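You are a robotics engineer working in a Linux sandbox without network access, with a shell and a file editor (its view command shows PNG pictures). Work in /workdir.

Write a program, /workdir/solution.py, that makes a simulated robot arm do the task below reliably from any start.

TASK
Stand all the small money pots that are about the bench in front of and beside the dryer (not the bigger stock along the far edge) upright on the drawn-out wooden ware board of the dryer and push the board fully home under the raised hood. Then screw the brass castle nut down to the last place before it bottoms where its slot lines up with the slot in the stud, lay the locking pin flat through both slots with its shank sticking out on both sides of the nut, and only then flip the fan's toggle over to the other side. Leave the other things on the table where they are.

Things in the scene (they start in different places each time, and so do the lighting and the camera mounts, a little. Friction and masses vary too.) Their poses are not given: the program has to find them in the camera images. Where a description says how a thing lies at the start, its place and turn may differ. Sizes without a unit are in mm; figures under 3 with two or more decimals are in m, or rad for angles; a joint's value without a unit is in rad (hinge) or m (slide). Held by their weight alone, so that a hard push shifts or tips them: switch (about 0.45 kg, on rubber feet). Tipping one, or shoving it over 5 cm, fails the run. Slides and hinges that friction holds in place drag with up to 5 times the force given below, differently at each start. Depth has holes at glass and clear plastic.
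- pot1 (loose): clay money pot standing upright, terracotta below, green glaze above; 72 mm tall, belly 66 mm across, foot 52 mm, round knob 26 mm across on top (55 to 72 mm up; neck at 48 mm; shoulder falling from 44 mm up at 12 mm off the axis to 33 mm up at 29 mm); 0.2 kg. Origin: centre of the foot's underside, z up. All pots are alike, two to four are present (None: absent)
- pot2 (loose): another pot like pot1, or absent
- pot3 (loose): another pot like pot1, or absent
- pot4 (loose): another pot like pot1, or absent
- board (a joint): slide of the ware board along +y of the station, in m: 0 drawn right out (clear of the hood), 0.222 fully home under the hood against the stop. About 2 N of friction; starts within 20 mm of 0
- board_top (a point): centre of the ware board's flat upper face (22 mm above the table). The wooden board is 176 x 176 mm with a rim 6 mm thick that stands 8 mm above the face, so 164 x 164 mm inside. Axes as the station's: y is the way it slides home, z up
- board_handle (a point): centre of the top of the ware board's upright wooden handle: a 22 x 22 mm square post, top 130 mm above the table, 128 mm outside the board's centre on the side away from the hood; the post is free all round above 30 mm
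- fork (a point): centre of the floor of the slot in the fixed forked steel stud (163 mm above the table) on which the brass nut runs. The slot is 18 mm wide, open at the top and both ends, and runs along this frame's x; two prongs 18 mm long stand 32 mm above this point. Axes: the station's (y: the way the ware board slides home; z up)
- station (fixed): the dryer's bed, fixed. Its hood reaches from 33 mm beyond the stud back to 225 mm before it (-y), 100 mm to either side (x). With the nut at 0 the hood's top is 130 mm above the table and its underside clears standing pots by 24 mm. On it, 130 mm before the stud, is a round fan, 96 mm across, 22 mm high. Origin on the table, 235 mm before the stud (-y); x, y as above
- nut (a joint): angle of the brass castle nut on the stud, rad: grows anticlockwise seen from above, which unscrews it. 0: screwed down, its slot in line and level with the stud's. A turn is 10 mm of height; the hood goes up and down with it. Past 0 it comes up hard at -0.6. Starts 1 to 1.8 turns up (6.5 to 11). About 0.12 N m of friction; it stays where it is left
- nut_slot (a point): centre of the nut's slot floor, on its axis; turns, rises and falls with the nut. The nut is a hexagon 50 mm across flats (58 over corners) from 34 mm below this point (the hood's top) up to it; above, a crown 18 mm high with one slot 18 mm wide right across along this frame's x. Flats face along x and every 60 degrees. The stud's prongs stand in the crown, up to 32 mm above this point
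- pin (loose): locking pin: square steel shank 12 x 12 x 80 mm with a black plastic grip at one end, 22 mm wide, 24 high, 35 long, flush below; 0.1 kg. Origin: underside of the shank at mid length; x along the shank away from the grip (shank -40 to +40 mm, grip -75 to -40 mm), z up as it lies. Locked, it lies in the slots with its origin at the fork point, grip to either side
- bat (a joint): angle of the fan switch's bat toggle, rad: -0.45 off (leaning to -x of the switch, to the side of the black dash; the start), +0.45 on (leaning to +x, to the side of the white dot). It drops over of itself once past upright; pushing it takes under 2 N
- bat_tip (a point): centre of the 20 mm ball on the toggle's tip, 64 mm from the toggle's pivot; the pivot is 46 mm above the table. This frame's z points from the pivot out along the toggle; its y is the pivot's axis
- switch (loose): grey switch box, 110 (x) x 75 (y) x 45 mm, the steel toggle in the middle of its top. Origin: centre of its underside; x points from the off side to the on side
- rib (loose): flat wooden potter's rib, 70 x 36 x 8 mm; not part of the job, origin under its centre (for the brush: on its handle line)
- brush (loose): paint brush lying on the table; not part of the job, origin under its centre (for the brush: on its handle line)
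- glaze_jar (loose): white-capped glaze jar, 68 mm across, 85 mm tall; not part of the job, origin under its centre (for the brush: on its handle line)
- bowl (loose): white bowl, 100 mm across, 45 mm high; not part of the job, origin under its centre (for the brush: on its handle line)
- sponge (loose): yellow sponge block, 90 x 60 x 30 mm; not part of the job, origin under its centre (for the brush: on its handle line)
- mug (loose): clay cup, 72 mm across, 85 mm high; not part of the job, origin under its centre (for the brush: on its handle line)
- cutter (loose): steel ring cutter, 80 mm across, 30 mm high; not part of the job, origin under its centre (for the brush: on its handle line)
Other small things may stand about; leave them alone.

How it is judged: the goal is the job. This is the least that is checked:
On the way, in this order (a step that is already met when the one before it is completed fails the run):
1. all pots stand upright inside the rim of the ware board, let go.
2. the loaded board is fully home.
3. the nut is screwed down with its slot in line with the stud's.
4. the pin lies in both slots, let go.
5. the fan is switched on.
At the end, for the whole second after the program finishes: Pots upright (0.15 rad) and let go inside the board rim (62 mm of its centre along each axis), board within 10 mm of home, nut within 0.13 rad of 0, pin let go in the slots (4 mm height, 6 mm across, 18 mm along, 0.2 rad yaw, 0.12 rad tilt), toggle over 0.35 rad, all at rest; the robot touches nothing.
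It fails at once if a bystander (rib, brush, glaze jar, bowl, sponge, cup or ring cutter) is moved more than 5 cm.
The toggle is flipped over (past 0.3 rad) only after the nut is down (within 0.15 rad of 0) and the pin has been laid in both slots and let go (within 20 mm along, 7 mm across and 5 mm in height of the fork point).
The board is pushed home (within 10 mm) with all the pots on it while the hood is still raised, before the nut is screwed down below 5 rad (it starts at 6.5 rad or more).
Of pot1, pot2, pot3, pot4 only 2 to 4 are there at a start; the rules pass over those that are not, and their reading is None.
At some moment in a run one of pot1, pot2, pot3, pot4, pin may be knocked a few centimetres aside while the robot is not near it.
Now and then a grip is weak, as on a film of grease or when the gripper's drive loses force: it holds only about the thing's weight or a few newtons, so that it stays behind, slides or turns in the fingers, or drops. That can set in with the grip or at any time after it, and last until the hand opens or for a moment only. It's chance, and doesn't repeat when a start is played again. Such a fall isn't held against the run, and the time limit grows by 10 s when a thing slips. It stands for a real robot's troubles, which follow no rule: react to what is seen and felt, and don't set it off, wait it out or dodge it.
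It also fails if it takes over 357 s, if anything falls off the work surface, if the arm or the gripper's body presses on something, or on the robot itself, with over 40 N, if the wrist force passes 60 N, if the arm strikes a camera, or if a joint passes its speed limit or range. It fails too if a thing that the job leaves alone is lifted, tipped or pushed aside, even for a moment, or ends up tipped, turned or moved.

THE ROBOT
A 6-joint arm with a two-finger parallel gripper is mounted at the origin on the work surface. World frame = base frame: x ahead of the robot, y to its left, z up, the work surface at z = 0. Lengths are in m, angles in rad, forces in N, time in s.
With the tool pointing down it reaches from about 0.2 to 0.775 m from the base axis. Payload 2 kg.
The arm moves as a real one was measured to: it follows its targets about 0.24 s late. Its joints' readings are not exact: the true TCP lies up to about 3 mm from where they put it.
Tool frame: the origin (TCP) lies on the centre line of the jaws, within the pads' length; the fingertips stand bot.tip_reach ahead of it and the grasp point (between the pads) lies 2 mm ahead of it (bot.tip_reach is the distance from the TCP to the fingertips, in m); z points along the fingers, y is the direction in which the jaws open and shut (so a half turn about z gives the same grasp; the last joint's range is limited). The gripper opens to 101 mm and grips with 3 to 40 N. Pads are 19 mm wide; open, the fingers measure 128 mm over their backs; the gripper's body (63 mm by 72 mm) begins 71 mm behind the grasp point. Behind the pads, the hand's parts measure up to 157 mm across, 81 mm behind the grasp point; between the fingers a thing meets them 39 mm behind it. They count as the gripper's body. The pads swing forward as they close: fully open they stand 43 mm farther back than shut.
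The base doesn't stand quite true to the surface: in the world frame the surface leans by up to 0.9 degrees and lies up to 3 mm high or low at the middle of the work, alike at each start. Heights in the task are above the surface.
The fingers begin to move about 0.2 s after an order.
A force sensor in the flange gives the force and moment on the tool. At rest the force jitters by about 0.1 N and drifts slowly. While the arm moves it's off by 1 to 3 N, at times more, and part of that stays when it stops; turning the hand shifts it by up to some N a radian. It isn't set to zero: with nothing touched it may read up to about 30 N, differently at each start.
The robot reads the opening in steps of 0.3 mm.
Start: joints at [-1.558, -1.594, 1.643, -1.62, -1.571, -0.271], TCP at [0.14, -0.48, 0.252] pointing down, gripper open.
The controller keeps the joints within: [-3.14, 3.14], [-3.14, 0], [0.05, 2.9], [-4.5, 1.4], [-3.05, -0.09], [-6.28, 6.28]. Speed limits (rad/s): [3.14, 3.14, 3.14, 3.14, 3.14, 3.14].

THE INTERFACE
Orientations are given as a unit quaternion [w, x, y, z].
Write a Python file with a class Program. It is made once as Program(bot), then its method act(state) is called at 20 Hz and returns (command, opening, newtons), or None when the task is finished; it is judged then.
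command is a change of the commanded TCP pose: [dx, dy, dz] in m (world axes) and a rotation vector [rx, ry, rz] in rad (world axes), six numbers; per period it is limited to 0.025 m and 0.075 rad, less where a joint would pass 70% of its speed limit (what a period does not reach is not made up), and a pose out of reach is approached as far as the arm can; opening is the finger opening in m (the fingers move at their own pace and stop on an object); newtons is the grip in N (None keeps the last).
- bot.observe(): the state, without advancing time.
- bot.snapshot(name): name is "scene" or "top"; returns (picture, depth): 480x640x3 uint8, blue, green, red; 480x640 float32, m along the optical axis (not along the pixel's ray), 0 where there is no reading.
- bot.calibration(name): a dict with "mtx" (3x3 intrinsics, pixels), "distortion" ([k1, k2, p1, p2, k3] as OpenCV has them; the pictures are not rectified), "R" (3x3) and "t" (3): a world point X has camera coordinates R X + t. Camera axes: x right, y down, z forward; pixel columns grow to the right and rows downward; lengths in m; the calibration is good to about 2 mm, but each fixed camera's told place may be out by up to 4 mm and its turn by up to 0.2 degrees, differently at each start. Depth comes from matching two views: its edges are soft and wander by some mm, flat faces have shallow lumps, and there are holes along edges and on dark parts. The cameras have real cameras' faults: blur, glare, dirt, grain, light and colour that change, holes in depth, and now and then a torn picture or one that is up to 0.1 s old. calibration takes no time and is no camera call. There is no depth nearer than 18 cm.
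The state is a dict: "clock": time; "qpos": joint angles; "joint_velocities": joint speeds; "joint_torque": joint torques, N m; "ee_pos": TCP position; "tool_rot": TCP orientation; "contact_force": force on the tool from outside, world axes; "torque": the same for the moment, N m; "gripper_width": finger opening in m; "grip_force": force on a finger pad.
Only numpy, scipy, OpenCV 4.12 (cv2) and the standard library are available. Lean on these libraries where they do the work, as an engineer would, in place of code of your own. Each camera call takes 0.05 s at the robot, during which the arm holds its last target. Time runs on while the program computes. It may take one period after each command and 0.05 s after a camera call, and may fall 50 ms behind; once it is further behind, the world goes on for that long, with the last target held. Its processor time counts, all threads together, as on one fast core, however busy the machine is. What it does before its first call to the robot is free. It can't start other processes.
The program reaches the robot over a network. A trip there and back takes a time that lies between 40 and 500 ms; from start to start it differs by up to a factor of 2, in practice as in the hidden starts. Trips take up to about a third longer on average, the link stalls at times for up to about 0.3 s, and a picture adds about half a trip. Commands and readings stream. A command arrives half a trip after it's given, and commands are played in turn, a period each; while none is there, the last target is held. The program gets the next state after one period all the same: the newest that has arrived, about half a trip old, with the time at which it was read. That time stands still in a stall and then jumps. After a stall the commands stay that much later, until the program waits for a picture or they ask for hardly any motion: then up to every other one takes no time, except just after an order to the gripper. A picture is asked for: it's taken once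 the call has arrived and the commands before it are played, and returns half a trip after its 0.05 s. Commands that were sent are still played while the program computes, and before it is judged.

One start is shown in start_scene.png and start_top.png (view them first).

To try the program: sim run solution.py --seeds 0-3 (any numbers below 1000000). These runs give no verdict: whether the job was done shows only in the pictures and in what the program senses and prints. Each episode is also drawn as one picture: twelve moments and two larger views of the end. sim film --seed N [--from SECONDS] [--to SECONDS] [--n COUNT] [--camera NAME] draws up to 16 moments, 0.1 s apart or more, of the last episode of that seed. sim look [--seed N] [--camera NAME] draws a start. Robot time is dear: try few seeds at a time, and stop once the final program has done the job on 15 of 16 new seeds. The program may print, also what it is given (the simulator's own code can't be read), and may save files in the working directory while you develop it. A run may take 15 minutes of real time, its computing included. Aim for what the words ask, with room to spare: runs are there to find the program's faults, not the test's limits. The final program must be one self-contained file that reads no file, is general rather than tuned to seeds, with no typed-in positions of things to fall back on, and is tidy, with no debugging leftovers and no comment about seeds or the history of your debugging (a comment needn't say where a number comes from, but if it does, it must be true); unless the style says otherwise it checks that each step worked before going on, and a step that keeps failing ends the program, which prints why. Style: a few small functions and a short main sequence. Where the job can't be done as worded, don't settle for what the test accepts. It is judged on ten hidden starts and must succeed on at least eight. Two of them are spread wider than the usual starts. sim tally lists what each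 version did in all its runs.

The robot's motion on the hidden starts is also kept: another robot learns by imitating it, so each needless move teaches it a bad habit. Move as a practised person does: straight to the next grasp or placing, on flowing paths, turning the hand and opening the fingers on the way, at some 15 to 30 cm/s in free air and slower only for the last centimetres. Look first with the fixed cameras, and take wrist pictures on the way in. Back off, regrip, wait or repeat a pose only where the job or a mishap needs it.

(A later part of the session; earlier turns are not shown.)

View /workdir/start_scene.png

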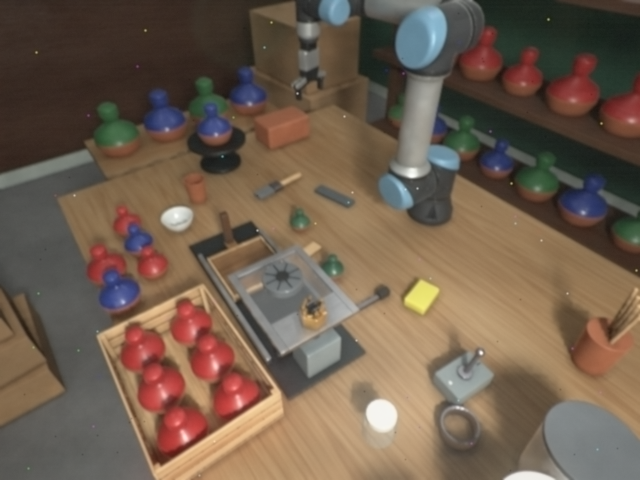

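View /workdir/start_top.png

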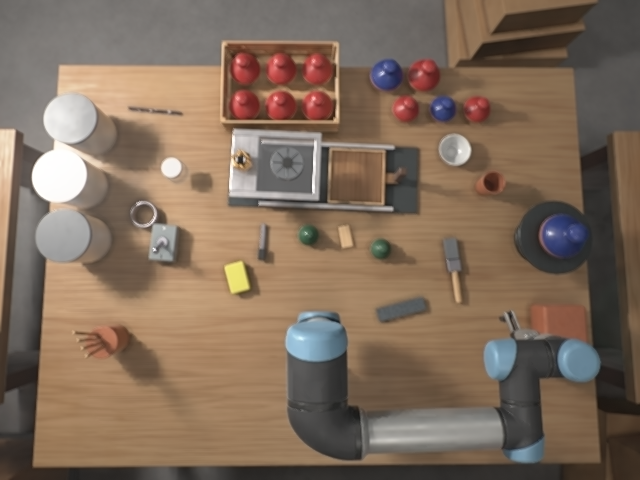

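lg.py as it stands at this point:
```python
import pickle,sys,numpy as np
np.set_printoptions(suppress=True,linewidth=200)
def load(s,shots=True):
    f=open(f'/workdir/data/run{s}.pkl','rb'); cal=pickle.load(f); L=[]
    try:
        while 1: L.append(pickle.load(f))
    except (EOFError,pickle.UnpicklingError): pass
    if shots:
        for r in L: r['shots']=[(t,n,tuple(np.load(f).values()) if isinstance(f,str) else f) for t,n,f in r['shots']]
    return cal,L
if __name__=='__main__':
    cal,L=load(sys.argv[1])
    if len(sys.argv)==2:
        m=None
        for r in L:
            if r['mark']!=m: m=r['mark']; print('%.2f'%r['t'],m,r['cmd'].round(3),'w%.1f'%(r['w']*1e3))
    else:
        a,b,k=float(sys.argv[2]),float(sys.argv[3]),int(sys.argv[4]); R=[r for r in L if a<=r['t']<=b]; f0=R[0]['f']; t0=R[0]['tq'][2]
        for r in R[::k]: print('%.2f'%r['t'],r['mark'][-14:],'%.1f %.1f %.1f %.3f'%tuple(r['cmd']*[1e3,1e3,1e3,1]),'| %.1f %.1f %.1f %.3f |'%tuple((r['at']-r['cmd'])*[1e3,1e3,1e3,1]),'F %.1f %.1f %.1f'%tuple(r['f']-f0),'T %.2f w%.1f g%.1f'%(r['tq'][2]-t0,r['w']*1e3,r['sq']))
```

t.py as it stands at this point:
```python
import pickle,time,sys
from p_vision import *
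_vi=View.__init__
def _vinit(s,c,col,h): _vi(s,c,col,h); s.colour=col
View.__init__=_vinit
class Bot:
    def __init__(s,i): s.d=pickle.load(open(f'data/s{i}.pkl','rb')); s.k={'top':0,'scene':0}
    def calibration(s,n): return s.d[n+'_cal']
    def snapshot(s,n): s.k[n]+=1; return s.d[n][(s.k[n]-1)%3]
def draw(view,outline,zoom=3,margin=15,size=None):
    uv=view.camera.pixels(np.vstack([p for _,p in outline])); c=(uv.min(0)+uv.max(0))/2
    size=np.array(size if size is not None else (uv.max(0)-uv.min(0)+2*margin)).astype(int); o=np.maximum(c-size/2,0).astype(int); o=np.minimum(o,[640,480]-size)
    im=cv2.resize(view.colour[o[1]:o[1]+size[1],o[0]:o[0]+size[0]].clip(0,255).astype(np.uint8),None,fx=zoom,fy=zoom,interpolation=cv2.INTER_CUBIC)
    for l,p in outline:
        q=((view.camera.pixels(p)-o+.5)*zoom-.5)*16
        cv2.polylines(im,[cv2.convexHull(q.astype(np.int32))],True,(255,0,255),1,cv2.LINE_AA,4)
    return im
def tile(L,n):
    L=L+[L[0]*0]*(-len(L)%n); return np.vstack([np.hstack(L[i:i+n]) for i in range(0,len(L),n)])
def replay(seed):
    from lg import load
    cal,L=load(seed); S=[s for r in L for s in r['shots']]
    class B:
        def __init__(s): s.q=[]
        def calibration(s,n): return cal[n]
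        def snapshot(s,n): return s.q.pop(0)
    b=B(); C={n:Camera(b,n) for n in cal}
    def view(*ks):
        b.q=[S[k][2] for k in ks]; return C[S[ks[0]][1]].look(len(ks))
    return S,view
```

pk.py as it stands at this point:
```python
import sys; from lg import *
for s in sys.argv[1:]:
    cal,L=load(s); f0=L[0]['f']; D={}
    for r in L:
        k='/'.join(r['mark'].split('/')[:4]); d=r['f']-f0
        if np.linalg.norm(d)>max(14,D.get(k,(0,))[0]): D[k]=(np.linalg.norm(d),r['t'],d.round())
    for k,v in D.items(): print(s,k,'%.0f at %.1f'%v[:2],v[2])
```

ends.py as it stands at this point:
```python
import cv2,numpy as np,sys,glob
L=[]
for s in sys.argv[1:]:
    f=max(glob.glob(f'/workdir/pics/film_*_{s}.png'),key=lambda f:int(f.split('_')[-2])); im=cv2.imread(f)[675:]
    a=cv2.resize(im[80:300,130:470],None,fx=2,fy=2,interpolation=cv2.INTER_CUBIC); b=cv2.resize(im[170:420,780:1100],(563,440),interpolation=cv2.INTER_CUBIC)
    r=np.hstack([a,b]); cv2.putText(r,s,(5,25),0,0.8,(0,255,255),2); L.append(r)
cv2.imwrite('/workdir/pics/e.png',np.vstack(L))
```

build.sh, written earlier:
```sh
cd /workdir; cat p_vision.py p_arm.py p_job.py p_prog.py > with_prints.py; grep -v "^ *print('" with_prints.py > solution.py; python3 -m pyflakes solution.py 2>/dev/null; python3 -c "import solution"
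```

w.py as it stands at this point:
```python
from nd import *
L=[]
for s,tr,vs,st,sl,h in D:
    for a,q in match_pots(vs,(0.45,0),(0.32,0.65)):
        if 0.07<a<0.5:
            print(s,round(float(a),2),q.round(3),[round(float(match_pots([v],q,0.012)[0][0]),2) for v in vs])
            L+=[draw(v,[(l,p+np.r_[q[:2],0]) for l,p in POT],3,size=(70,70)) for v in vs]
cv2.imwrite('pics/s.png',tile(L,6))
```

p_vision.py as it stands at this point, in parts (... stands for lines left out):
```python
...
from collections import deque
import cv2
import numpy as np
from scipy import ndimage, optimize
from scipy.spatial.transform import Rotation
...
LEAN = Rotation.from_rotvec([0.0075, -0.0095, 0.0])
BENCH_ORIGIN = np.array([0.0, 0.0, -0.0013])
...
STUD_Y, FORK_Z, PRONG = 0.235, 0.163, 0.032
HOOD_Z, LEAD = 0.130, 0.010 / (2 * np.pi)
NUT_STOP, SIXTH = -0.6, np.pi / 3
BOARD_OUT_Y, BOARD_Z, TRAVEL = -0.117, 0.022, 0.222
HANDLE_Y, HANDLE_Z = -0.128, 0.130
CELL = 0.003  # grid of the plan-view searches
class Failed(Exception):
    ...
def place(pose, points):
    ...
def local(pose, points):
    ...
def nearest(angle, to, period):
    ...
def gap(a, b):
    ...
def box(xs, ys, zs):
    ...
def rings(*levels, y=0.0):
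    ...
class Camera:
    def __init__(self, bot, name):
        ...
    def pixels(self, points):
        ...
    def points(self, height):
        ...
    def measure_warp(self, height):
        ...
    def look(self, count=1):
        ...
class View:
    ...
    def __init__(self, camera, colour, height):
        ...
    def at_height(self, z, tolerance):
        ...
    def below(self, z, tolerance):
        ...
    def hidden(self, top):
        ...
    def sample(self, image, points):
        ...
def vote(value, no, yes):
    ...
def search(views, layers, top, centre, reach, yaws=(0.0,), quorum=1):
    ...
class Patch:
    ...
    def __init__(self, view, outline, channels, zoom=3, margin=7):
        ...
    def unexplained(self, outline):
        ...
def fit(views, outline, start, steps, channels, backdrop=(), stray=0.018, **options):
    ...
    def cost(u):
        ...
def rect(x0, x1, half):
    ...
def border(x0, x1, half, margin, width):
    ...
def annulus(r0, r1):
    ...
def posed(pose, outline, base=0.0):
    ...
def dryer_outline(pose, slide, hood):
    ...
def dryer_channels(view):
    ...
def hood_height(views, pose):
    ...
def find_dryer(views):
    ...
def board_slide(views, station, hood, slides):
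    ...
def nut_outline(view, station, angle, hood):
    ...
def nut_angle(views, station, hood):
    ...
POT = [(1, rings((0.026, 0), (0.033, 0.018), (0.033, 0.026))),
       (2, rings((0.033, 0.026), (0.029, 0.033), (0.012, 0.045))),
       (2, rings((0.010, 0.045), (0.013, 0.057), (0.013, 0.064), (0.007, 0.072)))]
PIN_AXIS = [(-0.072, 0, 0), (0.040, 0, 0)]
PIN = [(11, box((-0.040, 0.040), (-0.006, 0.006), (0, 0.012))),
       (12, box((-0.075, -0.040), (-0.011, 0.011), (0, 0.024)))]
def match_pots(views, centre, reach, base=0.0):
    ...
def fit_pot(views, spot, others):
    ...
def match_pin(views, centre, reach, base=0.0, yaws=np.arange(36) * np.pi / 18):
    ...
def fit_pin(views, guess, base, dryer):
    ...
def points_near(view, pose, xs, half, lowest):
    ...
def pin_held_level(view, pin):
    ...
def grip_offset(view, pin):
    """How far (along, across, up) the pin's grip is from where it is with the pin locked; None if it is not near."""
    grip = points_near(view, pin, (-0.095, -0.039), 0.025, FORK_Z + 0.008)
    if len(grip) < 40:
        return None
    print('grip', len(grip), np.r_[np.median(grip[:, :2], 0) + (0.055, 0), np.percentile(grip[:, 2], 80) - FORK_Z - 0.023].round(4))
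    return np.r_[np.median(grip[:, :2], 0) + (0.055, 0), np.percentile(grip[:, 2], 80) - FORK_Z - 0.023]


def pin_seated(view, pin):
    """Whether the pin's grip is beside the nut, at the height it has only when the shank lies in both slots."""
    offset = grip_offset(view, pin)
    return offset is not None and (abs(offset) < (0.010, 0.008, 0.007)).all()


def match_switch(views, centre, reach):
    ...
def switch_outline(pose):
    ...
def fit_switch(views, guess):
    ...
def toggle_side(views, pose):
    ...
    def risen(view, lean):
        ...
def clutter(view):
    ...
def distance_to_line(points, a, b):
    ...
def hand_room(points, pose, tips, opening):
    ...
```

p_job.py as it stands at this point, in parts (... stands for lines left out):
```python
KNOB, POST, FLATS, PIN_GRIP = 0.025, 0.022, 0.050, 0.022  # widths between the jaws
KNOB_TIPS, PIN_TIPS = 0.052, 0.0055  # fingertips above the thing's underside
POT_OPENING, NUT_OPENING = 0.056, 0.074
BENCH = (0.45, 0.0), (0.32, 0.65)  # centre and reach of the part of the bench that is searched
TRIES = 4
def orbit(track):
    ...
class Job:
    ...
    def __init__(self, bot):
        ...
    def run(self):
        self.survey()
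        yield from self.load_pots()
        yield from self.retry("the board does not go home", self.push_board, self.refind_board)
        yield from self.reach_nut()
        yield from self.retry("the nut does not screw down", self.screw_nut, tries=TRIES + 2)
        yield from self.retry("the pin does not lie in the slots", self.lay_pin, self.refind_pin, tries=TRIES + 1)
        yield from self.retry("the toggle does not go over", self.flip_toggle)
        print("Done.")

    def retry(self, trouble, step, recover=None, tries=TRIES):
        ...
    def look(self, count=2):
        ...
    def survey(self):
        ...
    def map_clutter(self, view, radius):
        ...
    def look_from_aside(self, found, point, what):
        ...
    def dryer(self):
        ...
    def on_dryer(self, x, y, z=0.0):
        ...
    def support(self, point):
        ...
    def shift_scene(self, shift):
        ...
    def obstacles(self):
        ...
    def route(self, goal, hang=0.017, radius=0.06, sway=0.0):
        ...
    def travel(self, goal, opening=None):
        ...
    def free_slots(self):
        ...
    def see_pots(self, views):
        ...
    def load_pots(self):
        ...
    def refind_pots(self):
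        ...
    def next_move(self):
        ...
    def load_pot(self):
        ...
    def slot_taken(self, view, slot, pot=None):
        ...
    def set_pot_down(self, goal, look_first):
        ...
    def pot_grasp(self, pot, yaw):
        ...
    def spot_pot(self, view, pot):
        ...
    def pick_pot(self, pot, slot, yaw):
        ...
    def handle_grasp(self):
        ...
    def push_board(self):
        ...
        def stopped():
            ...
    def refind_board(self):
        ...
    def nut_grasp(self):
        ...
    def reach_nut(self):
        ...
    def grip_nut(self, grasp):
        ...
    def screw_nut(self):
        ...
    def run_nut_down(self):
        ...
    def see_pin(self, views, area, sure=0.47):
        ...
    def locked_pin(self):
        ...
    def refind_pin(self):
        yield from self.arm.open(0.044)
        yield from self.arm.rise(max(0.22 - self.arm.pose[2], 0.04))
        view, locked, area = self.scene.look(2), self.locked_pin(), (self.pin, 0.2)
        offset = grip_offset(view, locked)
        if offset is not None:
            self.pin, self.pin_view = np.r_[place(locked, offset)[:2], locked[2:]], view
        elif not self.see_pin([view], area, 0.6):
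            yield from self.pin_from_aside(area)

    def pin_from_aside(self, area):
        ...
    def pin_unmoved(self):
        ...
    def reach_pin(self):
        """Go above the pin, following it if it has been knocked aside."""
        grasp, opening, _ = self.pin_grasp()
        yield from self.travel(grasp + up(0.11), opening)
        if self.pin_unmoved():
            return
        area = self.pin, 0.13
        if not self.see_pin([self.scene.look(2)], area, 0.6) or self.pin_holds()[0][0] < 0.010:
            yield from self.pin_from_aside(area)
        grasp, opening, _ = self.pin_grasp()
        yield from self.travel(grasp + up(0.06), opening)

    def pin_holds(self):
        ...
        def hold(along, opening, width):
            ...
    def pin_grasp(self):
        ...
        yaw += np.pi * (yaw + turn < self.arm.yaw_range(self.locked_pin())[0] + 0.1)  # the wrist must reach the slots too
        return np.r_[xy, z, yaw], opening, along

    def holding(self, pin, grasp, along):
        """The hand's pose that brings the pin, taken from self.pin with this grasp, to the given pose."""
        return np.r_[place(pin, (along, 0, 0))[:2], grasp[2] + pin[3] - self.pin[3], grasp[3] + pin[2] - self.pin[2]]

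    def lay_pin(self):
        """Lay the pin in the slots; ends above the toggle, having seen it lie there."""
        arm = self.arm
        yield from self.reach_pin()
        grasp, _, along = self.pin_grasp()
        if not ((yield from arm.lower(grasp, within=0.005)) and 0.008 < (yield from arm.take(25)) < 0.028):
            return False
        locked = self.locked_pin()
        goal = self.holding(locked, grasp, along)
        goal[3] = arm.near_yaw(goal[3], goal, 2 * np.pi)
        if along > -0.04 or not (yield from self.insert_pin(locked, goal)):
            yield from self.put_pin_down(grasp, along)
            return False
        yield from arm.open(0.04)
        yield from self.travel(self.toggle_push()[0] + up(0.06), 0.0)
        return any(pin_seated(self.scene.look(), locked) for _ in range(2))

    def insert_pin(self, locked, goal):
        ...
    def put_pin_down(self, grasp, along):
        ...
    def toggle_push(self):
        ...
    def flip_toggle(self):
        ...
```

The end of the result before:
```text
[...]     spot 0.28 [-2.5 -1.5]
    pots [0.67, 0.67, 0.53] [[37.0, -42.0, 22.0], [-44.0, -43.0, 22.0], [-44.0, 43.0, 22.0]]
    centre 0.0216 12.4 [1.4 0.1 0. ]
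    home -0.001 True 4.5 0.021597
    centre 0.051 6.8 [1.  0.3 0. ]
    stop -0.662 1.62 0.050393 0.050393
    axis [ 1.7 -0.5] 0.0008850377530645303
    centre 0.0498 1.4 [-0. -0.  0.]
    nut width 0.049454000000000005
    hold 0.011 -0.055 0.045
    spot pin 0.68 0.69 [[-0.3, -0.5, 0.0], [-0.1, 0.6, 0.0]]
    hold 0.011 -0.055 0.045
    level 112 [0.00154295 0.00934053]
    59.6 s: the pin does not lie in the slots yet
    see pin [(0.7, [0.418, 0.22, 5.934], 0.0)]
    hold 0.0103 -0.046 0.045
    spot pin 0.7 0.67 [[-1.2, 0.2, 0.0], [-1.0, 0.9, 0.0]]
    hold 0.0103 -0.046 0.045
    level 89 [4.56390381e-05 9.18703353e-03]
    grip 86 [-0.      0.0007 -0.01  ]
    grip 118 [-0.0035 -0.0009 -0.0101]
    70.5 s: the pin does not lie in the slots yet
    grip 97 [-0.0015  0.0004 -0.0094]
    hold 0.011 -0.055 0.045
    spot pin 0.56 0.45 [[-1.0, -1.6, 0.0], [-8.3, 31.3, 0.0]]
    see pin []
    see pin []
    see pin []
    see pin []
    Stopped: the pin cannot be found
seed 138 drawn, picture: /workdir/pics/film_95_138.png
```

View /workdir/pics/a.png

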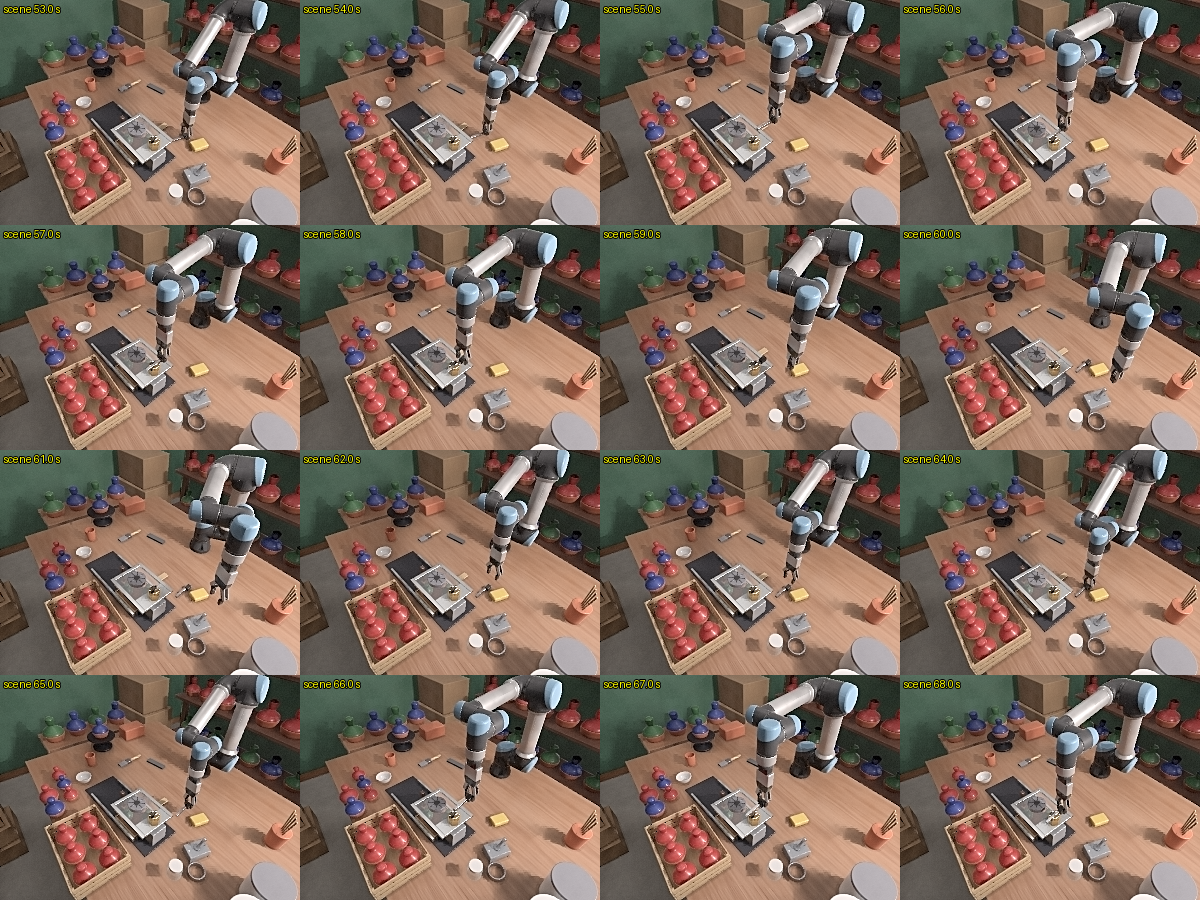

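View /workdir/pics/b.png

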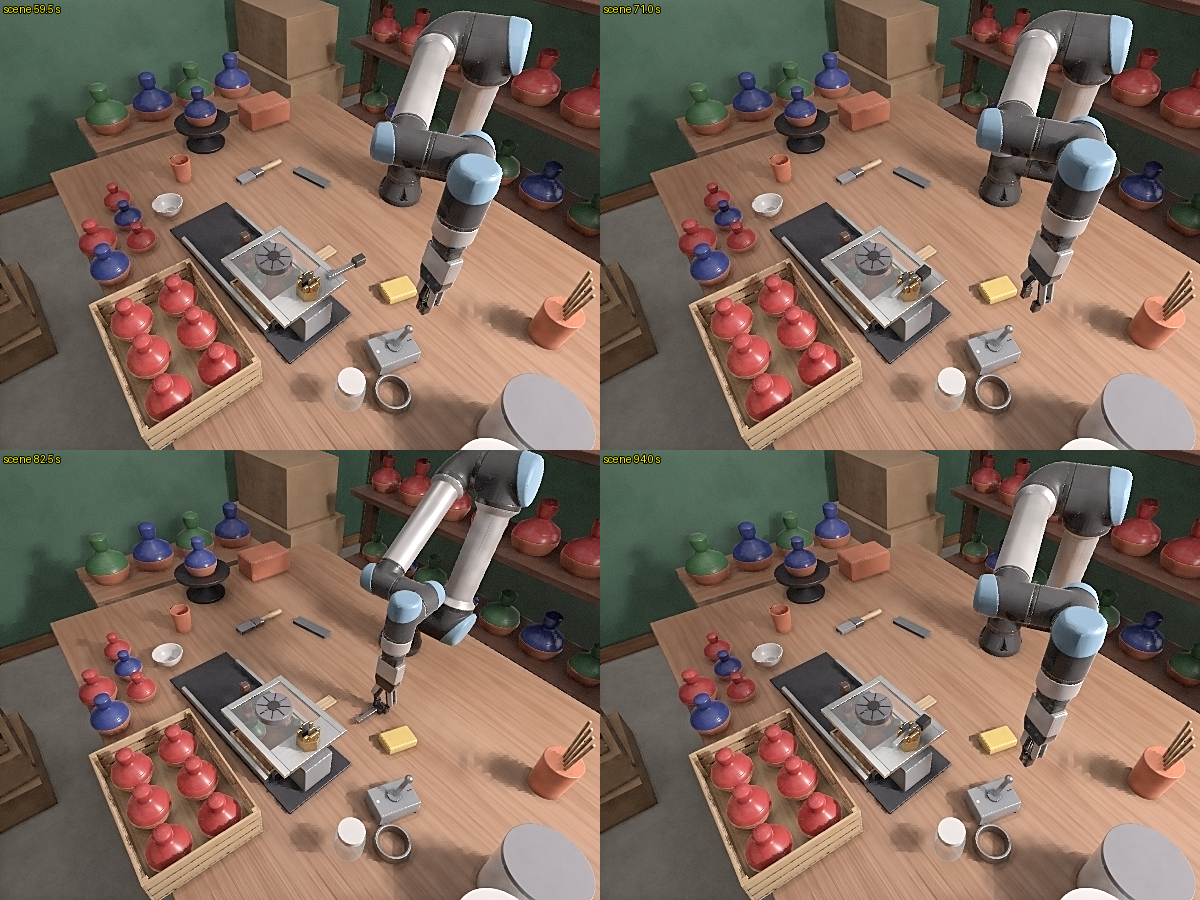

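```bash
cd /workdir && python3 lg.py 138 53 59.7 3; cat > w.py <<'E'
from t import *
S,view=replay(138)
print([(i,round(s[0],1),s[1]) for i,s in enumerate(S)])
vs=[view(0,1),view(2,3)]; st,sl,h=find_dryer(vs); D=dryer_outline(st,sl,h)
m=match_pin(vs,(0.45,0.2),0.2)[0][1]; p=fit_pin(vs,m,0,D); print(m,p,fit_pin(vs[:1],m,0,D),fit_pin(vs[1:],m,0,D))
L=[draw(v,posed(p,PIN),5,size=(70,70)) for v in vs]
lock=np.r_[place(st,(0.006,STUD_Y,0))[:2],st[2]]
for i,s in enumerate(S):
    if 54<s[0]<73 and s[1]=='scene':
        hov=any(abs(s[0]-t)<1.0 for t in (56,66.5)); v=view(i)
        im=draw(v,posed(lock,PIN,FORK_Z+.056*hov),5,size=(70,70)); cv2.putText(im,'%d %.1f'%(i,s[0]),(5,20),0,.6,(0,255,255),2); L.append(im)
        last=v
hm=np.clip((last.height-0.12)/0.09,0,1); col=cv2.applyColorMap((hm*255).astype(np.uint8),cv2.COLORMAP_JET); col[last.hole]=0; last.colour=col.astype(np.float32)
L.append(draw(last,posed(lock,PIN,FORK_Z),5,size=(70,70)))
cv2.imwrite('pics/s.png',tile(L,4))
E
python3 w.py
```

View /workdir/pics/s.png

```text
53.04 ke/close/until 346.2 208.4 20.7 -3.367 | 0.0 0.0 2.8 -0.000 | F 0.0 0.0 0.0 T 0.00 w45.1 g0.0
53.19 ke/close/until 346.2 208.4 20.7 -3.367 | 0.0 -0.0 0.8 -0.000 | F -0.4 -0.3 0.7 T 0.00 w45.1 g0.0
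53.34 ke/close/until 346.2 208.4 20.7 -3.367 | 0.0 0.0 0.2 -0.000 | F -0.1 -0.3 0.8 T 0.01 w42.9 g0.0
53.48 ke/close/until 346.2 208.4 20.7 -3.367 | 0.0 0.0 0.1 -0.000 | F -0.5 0.1 1.2 T 0.02 w25.0 g0.6
53.64 ert_pin/unless 346.2 208.4 21.0 -3.367 | 0.3 0.1 -0.0 0.000 | F -1.2 -0.2 6.5 T -0.00 w21.3 g21.1
53.79 ert_pin/unless 346.2 208.4 30.9 -3.367 | 0.3 0.1 -9.9 0.000 | F -1.6 0.1 6.8 T -0.01 w21.3 g21.2
53.94 ert_pin/unless 346.7 208.5 62.9 -3.366 | -0.5 -0.0 -41.8 -0.001 | F -0.2 -0.2 0.1 T 0.00 w21.3 g21.8
54.09 ert_pin/unless 350.7 208.9 104.3 -3.360 | -4.7 -0.5 -78.0 -0.007 | F -0.9 -0.4 -2.0 T 0.02 w21.3 g21.8
54.22 ert_pin/unless 358.2 209.7 145.4 -3.348 | -11.8 -1.2 -103.9 -0.019 | F 0.4 1.0 -2.5 T 0.01 w21.3 g21.8
54.39 ert_pin/unless 372.0 211.1 183.8 -3.326 | -22.0 -2.2 -104.9 -0.036 | F -0.9 0.3 -1.4 T 0.00 w21.3 g21.8
54.54 ert_pin/unless 395.8 213.6 216.9 -3.289 | -39.9 -4.0 -99.4 -0.065 | F -0.5 -1.0 -1.9 T 0.01 w21.3 g21.8
54.69 ert_pin/unless 427.2 216.9 239.5 -3.240 | -61.1 -6.2 -82.8 -0.098 | F -0.8 -1.2 -0.7 T 0.01 w21.3 g21.8
54.84 ert_pin/unless 466.1 221.0 245.6 -3.180 | -82.5 -8.4 -52.8 -0.130 | F -0.7 -0.3 -0.5 T 0.01 w21.3 g21.8
54.98 ert_pin/unless 507.4 225.3 245.4 -3.116 | -99.9 -10.2 -25.0 -0.157 | F -1.0 -0.9 0.5 T 0.01 w21.3 g21.8
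55.14 ert_pin/unless 538.0 228.5 242.8 -3.068 | -95.8 -9.8 -4.7 -0.150 | F -2.0 -0.9 0.4 T 0.01 w21.3 g21.8
55.29 ert_pin/unless 547.0 229.4 240.0 -3.054 | -66.6 -6.7 4.1 -0.104 | F -2.0 -0.1 0.4 T -0.00 w21.3 g21.8
55.44 ert_pin/unless 547.2 229.4 239.7 -3.053 | -32.1 -3.2 4.6 -0.051 | F 1.1 0.1 -0.8 T 0.00 w21.3 g21.8
55.59 ert_pin/unless 547.2 229.4 239.7 -3.053 | -11.5 -1.2 2.1 -0.018 | F 0.5 -0.2 -1.0 T -0.00 w21.3 g21.8
56.12 n/lower/unless 547.2 229.4 238.7 -3.053 | -0.2 -0.0 0.9 -0.000 | F -0.3 -0.5 -0.1 T -0.00 w21.3 g21.8
56.27 n/lower/unless 547.2 229.4 233.4 -3.053 | -0.1 -0.0 6.2 -0.000 | F -0.4 -0.3 -0.4 T 0.00 w21.3 g21.8
56.41 n/lower/unless 547.2 229.4 224.7 -3.053 | -0.0 0.0 14.4 -0.000 | F 0.0 -0.3 0.1 T -0.00 w21.3 g21.8
56.57 n/lower/unless 547.2 229.4 215.7 -3.053 | -0.0 0.0 20.4 -0.000 | F -0.0 0.4 0.1 T -0.00 w21.3 g21.8
56.72 n/lower/unless 547.2 229.4 206.7 -3.053 | 0.0 0.0 23.2 -0.000 | F -0.4 -0.7 0.2 T -0.00 w21.3 g21.8
56.88 n/lower/unless 547.2 229.4 197.7 -3.053 | 0.0 0.0 23.7 -0.000 | F 0.2 -0.9 -0.0 T -0.01 w21.3 g21.8
57.02 n/lower/unless 547.2 229.4 189.7 -3.053 | 0.0 0.0 22.9 -0.000 | F -0.3 -0.3 -0.6 T 0.00 w21.3 g21.8
57.17 n/lower/unless 547.2 229.4 186.0 -3.053 | 0.0 0.0 17.7 -0.000 | F 0.6 -0.1 -0.4 T 0.00 w21.3 g21.8
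57.32 n/lower/unless 547.2 229.4 185.7 -3.053 | -0.0 -0.0 10.0 -0.000 | F 0.3 0.0 -0.4 T -0.01 w21.3 g21.8
57.46 n/lower/unless 547.2 229.4 185.7 -3.053 | -0.1 0.0 4.1 -0.000 | F 0.5 -0.5 0.2 T 0.00 w21.3 g21.8
57.62 pin/open/until 547.2 229.4 185.7 -3.053 | -0.1 -0.0 1.1 -0.000 | F 0.1 -0.1 -0.2 T -0.00 w21.3 g21.8
57.77 pin/open/until 547.2 229.4 185.7 -3.053 | -0.1 0.0 0.3 -0.000 | F 0.3 -0.2 -0.1 T -0.01 w21.3 g21.8
57.92 pin/open/until 547.2 229.4 185.7 -3.053 | -0.1 0.0 -0.0 -0.000 | F 0.4 0.1 0.2 T -0.01 w21.3 g21.8
58.08 lay_pin/travel 547.2 229.4 187.2 -3.053 | 0.0 0.0 -1.5 -0.000 | F 0.2 -0.1 1.0 T -0.01 w35.7 g0.0
58.23 lay_pin/travel 547.1 229.7 204.0 -3.054 | 0.1 -0.2 -18.3 0.000 | F 0.4 0.2 0.7 T -0.01 w40.1 g0.0
58.38 lay_pin/travel 542.2 238.1 231.5 -3.067 | 4.9 -8.7 -44.8 0.014 | F 0.5 -0.3 0.7 T -0.01 w40.1 g0.0
58.52 lay_pin/travel 526.6 265.3 237.7 -3.111 | 20.4 -35.6 -42.0 0.057 | F 0.8 -0.5 -0.2 T -0.01 w40.1 g0.0
58.67 lay_pin/travel 506.7 299.9 227.2 -3.166 | 38.4 -66.1 -12.8 0.105 | F 1.4 -0.9 -0.1 T 0.00 w40.1 g0.0
58.81 lay_pin/travel 486.9 334.3 213.7 -3.221 | 49.9 -85.5 15.3 0.136 | F 0.9 -0.4 1.0 T 0.00 w39.4 g0.0
58.98 lay_pin/travel 467.1 368.8 200.2 -3.276 | 52.3 -89.3 29.6 0.142 | F 1.2 -0.4 1.2 T 0.01 w19.1 g0.0
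59.12 lay_pin/travel 447.3 403.2 186.7 -3.331 | 54.7 -92.9 34.9 0.149 | F 0.2 -0.1 0.8 T -0.00 w1.3 g0.0
59.27 lay_pin/travel 431.0 431.6 175.5 -3.376 | 51.7 -87.5 34.1 0.140 | F 1.6 0.2 0.7 T 0.01 w-0.0 g0.0
59.42 lay_pin/travel 424.7 442.6 171.2 -3.393 | 37.4 -62.4 24.6 0.100 | F 0.8 -1.2 1.5 T 0.02 w-0.0 g0.0
59.58 pin/rise/glide 424.3 443.3 174.4 -3.395 | 19.6 -32.1 9.2 0.052 | F 0.2 -1.1 -0.4 T 0.02 w-0.0 g0.0
[(0, 0.0, 'top'), (1, 0.0, 'top'), (2, 0.0, 'scene'), (3, 0.0, 'scene'), (4, 4.4, 'scene'), (5, 10.4, 'scene'), (6, 13.7, 'scene'), (7, 17.1, 'scene'), (8, 20.7, 'scene'), (9, 24.0, 'top'), (10, 24.0, 'scene'), (11, 51.4, 'scene'), (12, 55.6, 'scene'), (13, 59.6, 'scene'), (14, 59.6, 'scene'), (15, 60.3, 'scene'), (16, 60.3, 'scene'), (17, 62.3, 'scene'), (18, 66.7, 'scene'), (19, 70.5, 'scene'), (20, 70.5, 'scene'), (21, 71.2, 'scene'), (22, 71.2, 'scene'), (23, 73.0, 'scene'), (24, 73.0, 'scene'), (25, 73.0, 'scene'), (26, 75.5, 'top'), (27, 75.5, 'top'), (28, 75.5, 'scene'), (29, 75.5, 'scene'), (30, 75.5, 'top'), (31, 75.5, 'top'), (32, 75.5, 'scene'), (33, 75.5, 'scene'), (34, 75.5, 'top'), (35, 75.5, 'top'), (36, 75.5, 'scene'), (37, 75.5, 'scene')]
[0.399      0.197      6.10865238] [0.39661262 0.19650706 6.05501153 0.        ] [0.39671298 0.19782604 6.05512663 0.        ] [0.39536312 0.19483925 6.05106352 0.        ]
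```

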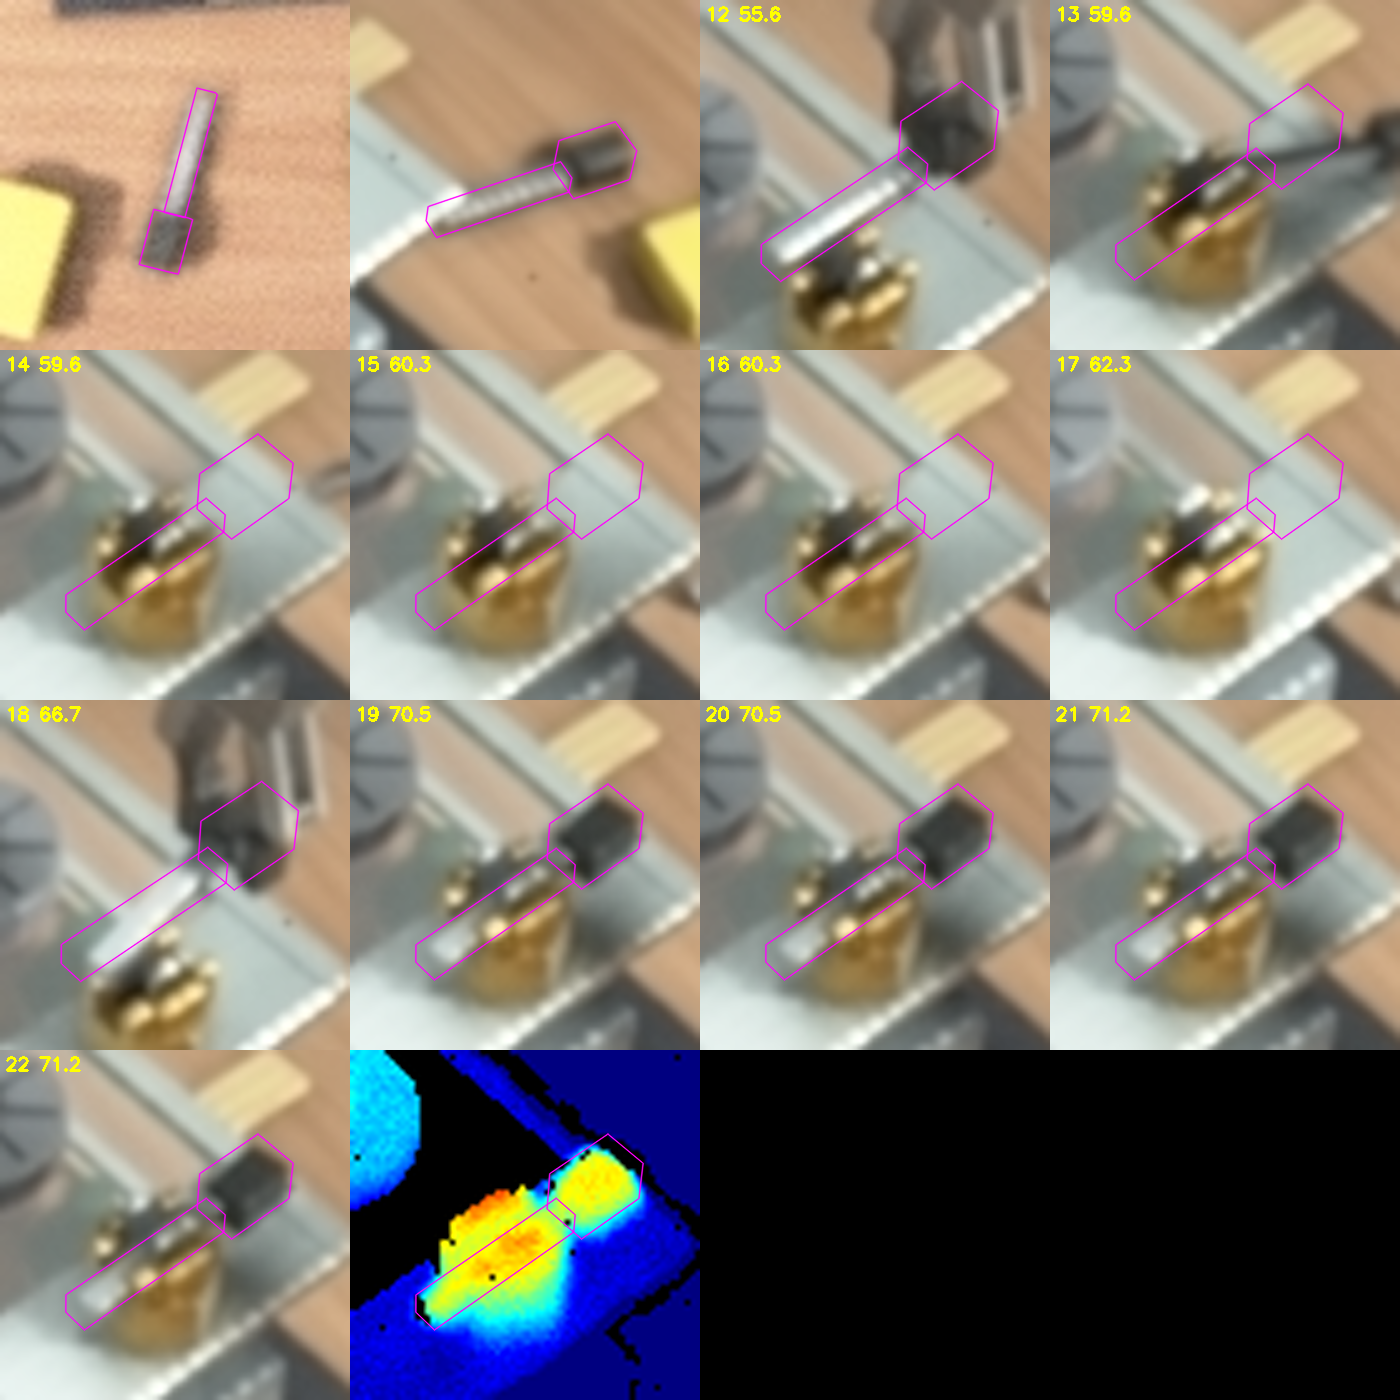

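```bash
cd /workdir && cat > zoomfilm.sh <<'E'
# seed t0 step sets cx cy
python3 - "$@" <<'P'
import sys,subprocess,cv2,numpy as np
seed=sys.argv[1]; t0,dt=float(sys.argv[2]),float(sys.argv[3]); n,cx,cy=map(int,sys.argv[4:7]); cam=sys.argv[7] if len(sys.argv)>7 else 'scene'; R=[]
for k in range(n):
    a=t0+4*k*dt; o=subprocess.run(['sim','film','--seed',seed,'--from',str(a),'--to',str(a+3*dt),'--n','4','--camera',cam],capture_output=True,text=True).stdout
    im=cv2.imread(o.split()[-1]); row=[]
    for j in range(4):
        x,y=cx+600*(j%2),cy+450*(j//2); c=cv2.resize(im[y-35:y+35,x-35:x+35],None,fx=4.5,fy=4.5,interpolation=cv2.INTER_CUBIC); cv2.putText(c,'%.2f'%(a+j*dt),(5,20),0,.6,(0,255,255),2); row.append(c)
    R.append(np.hstack(row))
cv2.imwrite('/workdir/pics/s.png',np.vstack(R))
P
E
bash zoomfilm.sh 138 57.6 0.17 3 318 275
```

View /workdir/pics/s.png

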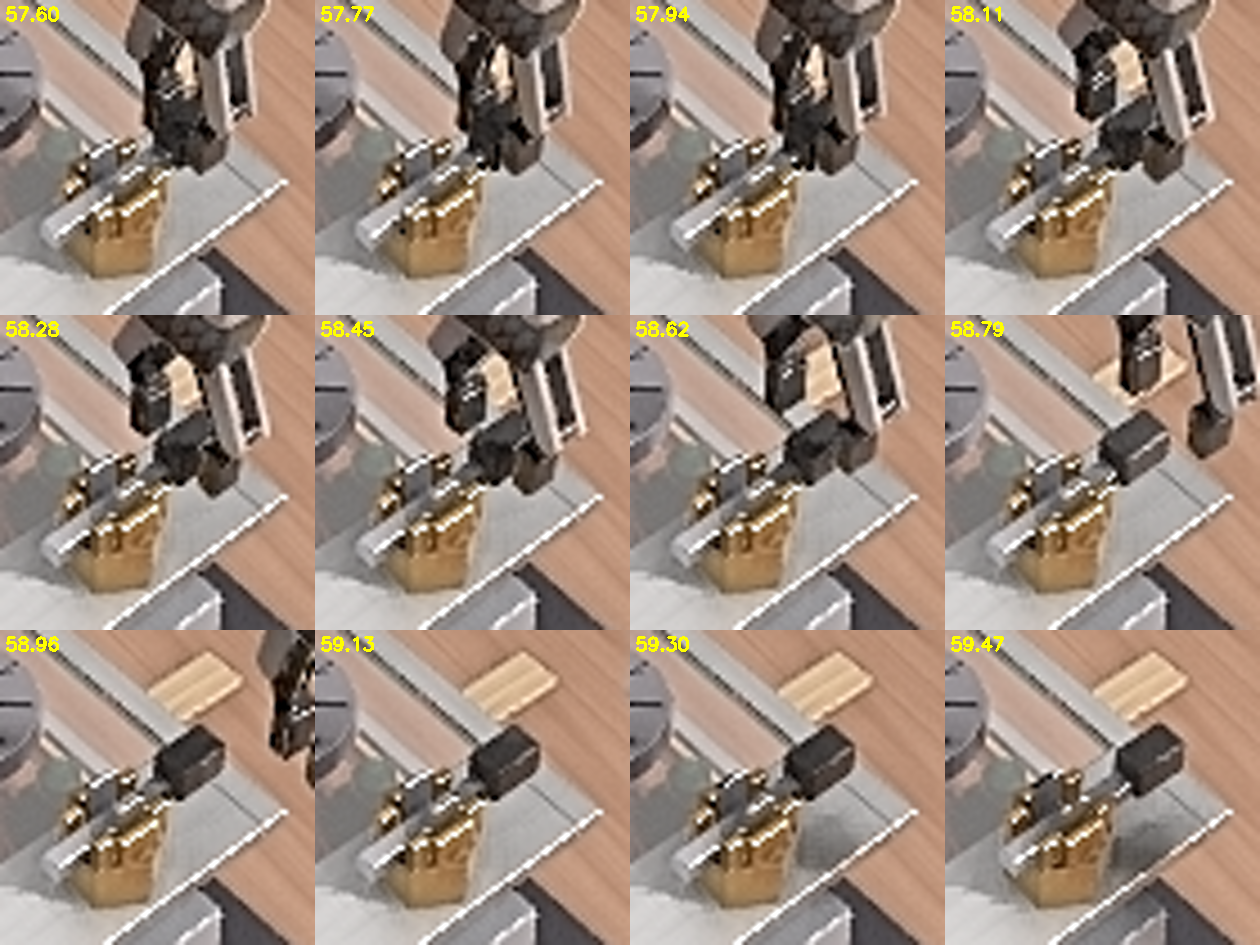

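```bash
cd /workdir && python3 - <<'E'
s=open('p_vision.py').read()
def rep(a,b):
    global s
    assert a in s,a
    s=s.replace(a,b)
rep("(-0.095, -0.039), 0.025, FORK_Z + 0.008)","(-0.095, -0.039), 0.025, FORK_Z + 0.005)")
rep("(0.010, 0.008, 0.007)","(0.010, 0.008, 0.013)")
open('p_vision.py','w').write(s)
s=open('p_job.py').read()
rep('''        yield from self.retry("the pin does not lie in the slots", self.lay_pin, self.refind_pin, tries=TRIES + 1)
        yield from self.retry("the toggle does not go over", self.flip_toggle)
''','''        yield from self.lock_nut()
        yield from self.retry("the toggle does not go over", self.flip_toggle)
        if not self.pin_locked():
            print(f"{self.arm.clock:.1f} s: the pin has been knocked out of place")
            yield from self.refind_pin()
            yield from self.lock_nut()
''')
rep('''    def lay_pin(self):''','''    def pin_locked(self):
        return any(pin_seated(self.scene.look(), self.locked_pin()) for _ in range(3))

    def lock_nut(self):
        yield from self.retry("the pin does not lie in the slots", self.lay_pin, self.refind_pin, tries=TRIES + 1)

    def lay_pin(self):''')
rep("        return any(pin_seated(self.scene.look(), locked) for _ in range(2))\n","        return self.pin_locked()\n")
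rep("        if self.pin_unmoved():\n","        if self.pin[3] == FORK_Z or self.pin_unmoved():\n")
rep("self.pin, self.pin_view = np.r_[place(locked, offset)[:2], locked[2:]], view","self.pin = np.r_[place(locked, offset)[:2], locked[2:]]")
open('p_job.py','w').write(s)
E
bash build.sh; cat > p_late.py <<'E'

_pl = Job.pin_locked
def _late(self):
    ok = _pl(self); self.oks = getattr(self, 'oks', 0) + ok
    if ok and self.oks == 2: print('FORCED false'); return False
    return ok
Job.pin_locked = _late
E
cat with_prints.py p_late.py p_debug.py > dev.py; sim run dev.py --seeds 138 | tail -32; mv data/r_*.pkl data/run9138.pkl; python3 pk.py 9138; python3 ends.py 138
cat > w.py <<'E'
from t import *
from lg import load
for s in (100,104,107,108,109,110,114,117,119,122,123,127):
    S,view=replay(s); vs=[view(0,1),view(2,3)]; st,sl,h=find_dryer(vs); lock=np.r_[place(st,(0.006,STUD_Y,0))[:2],st[2],FORK_Z]
    print(s,end=' '); grip_offset(view(len(S)-1),lock)
E
python3 w.py
```

View /workdir/pics/e.png

```text
    spot 0.7 [0.1 0.4]
    7.0 s: a pot did not get to the board
    pots [0.68, 0.52, 0.41] [[-189.0, -15.0, 0.0], [-168.0, 80.0, 0.0], [-172.0, -115.0, 0.0]]
    spot 0.73 [-0.7  0.2]
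    spot 0.62 [ 0.3 -0.7]
    spot 0.31 [-2.3 -1.1]
    pots [0.64, 0.57, 0.5] [[36.0, -42.0, 22.0], [-43.0, -43.0, 22.0], [-44.0, 43.0, 22.0]]
    centre 0.0216 4.1 [0.5 0.  0. ]
    home -0.0006 True 3.8 0.021597
    centre 0.0498 12.0 [1.4 0.6 0. ]
    stop -0.584 0.74 0.049454000000000005 0.049454000000000005
    axis [ 2.6 -0.9] 0.0017420212435212813
    centre 0.0498 0.7 [-0. -0.  0.]
    nut width 0.049454000000000005
    hold 0.011 -0.055 0.045
    spot pin 0.68 0.03 [[-9.9, 27.3, 0.0], [-14.7, 12.4, 0.0]]
    see pin [(0.85, [0.328, 0.223, 5.934], 0.0)]
    hold 0.011 -0.055 0.045
    hold 0.011 -0.055 0.045
    level 121 [0.00219662 0.00834189]
    grip 113 [ 0.003  -0.002  -0.0031]
    grip 128 [ 0.0021  0.0013 -0.0036]
    FORCED false
    68.7 s: the pin has been knocked out of place
    grip 124 [ 0.0022 -0.0001 -0.003 ]
    hold 0.0078 -0.055 0.045
    hold 0.0078 -0.055 0.045
    level 117 [-0.00038683  0.00612185]
    grip 127 [ 0.0007 -0.0025 -0.0035]
    Done.
seed 138 drawn, picture: /workdir/pics/film_96_138.png
1 run
9138 retry/push_board/unless 17 at 34.7 [ 12. -10.  -5.]
9138 retry/push_board/open/until 31 at 35.1 [ 15. -26.  -9.]
9138 retry/screw_nut/run_nut_down/grip_nut 18 at 42.6 [15.  6.  9.]
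9138 retry/screw_nut/run_nut_down 18 at 47.9 [-9. -1. 15.]
9138 retry/screw_nut/open/until 16 at 51.3 [-8. -4. 14.]
100 grip 131 [-0.0076  0.0011 -0.002 ]
104 grip 196 [0.0011 0.0023 0.0013]
107 grip 151 [ 0.0018  0.0009 -0.0019]
108 grip 140 [ 0.005   0.0016 -0.0002]
109 grip 177 [-0.0006  0.0024 -0.0002]
110 grip 142 [ 0.0012  0.0007 -0.0018]
114 grip 165 [0.002  0.0023 0.0014]
117 grip 173 [ 0.003  -0.0004 -0.0003]
119 grip 181 [0.0027 0.0024 0.001 ]
122 grip 122 [ 0.0036  0.0011 -0.0004]
123 grip 166 [ 0.0012  0.0021 -0.0017]
127 grip 135 [ 0.0002  0.0003 -0.001 ]
```

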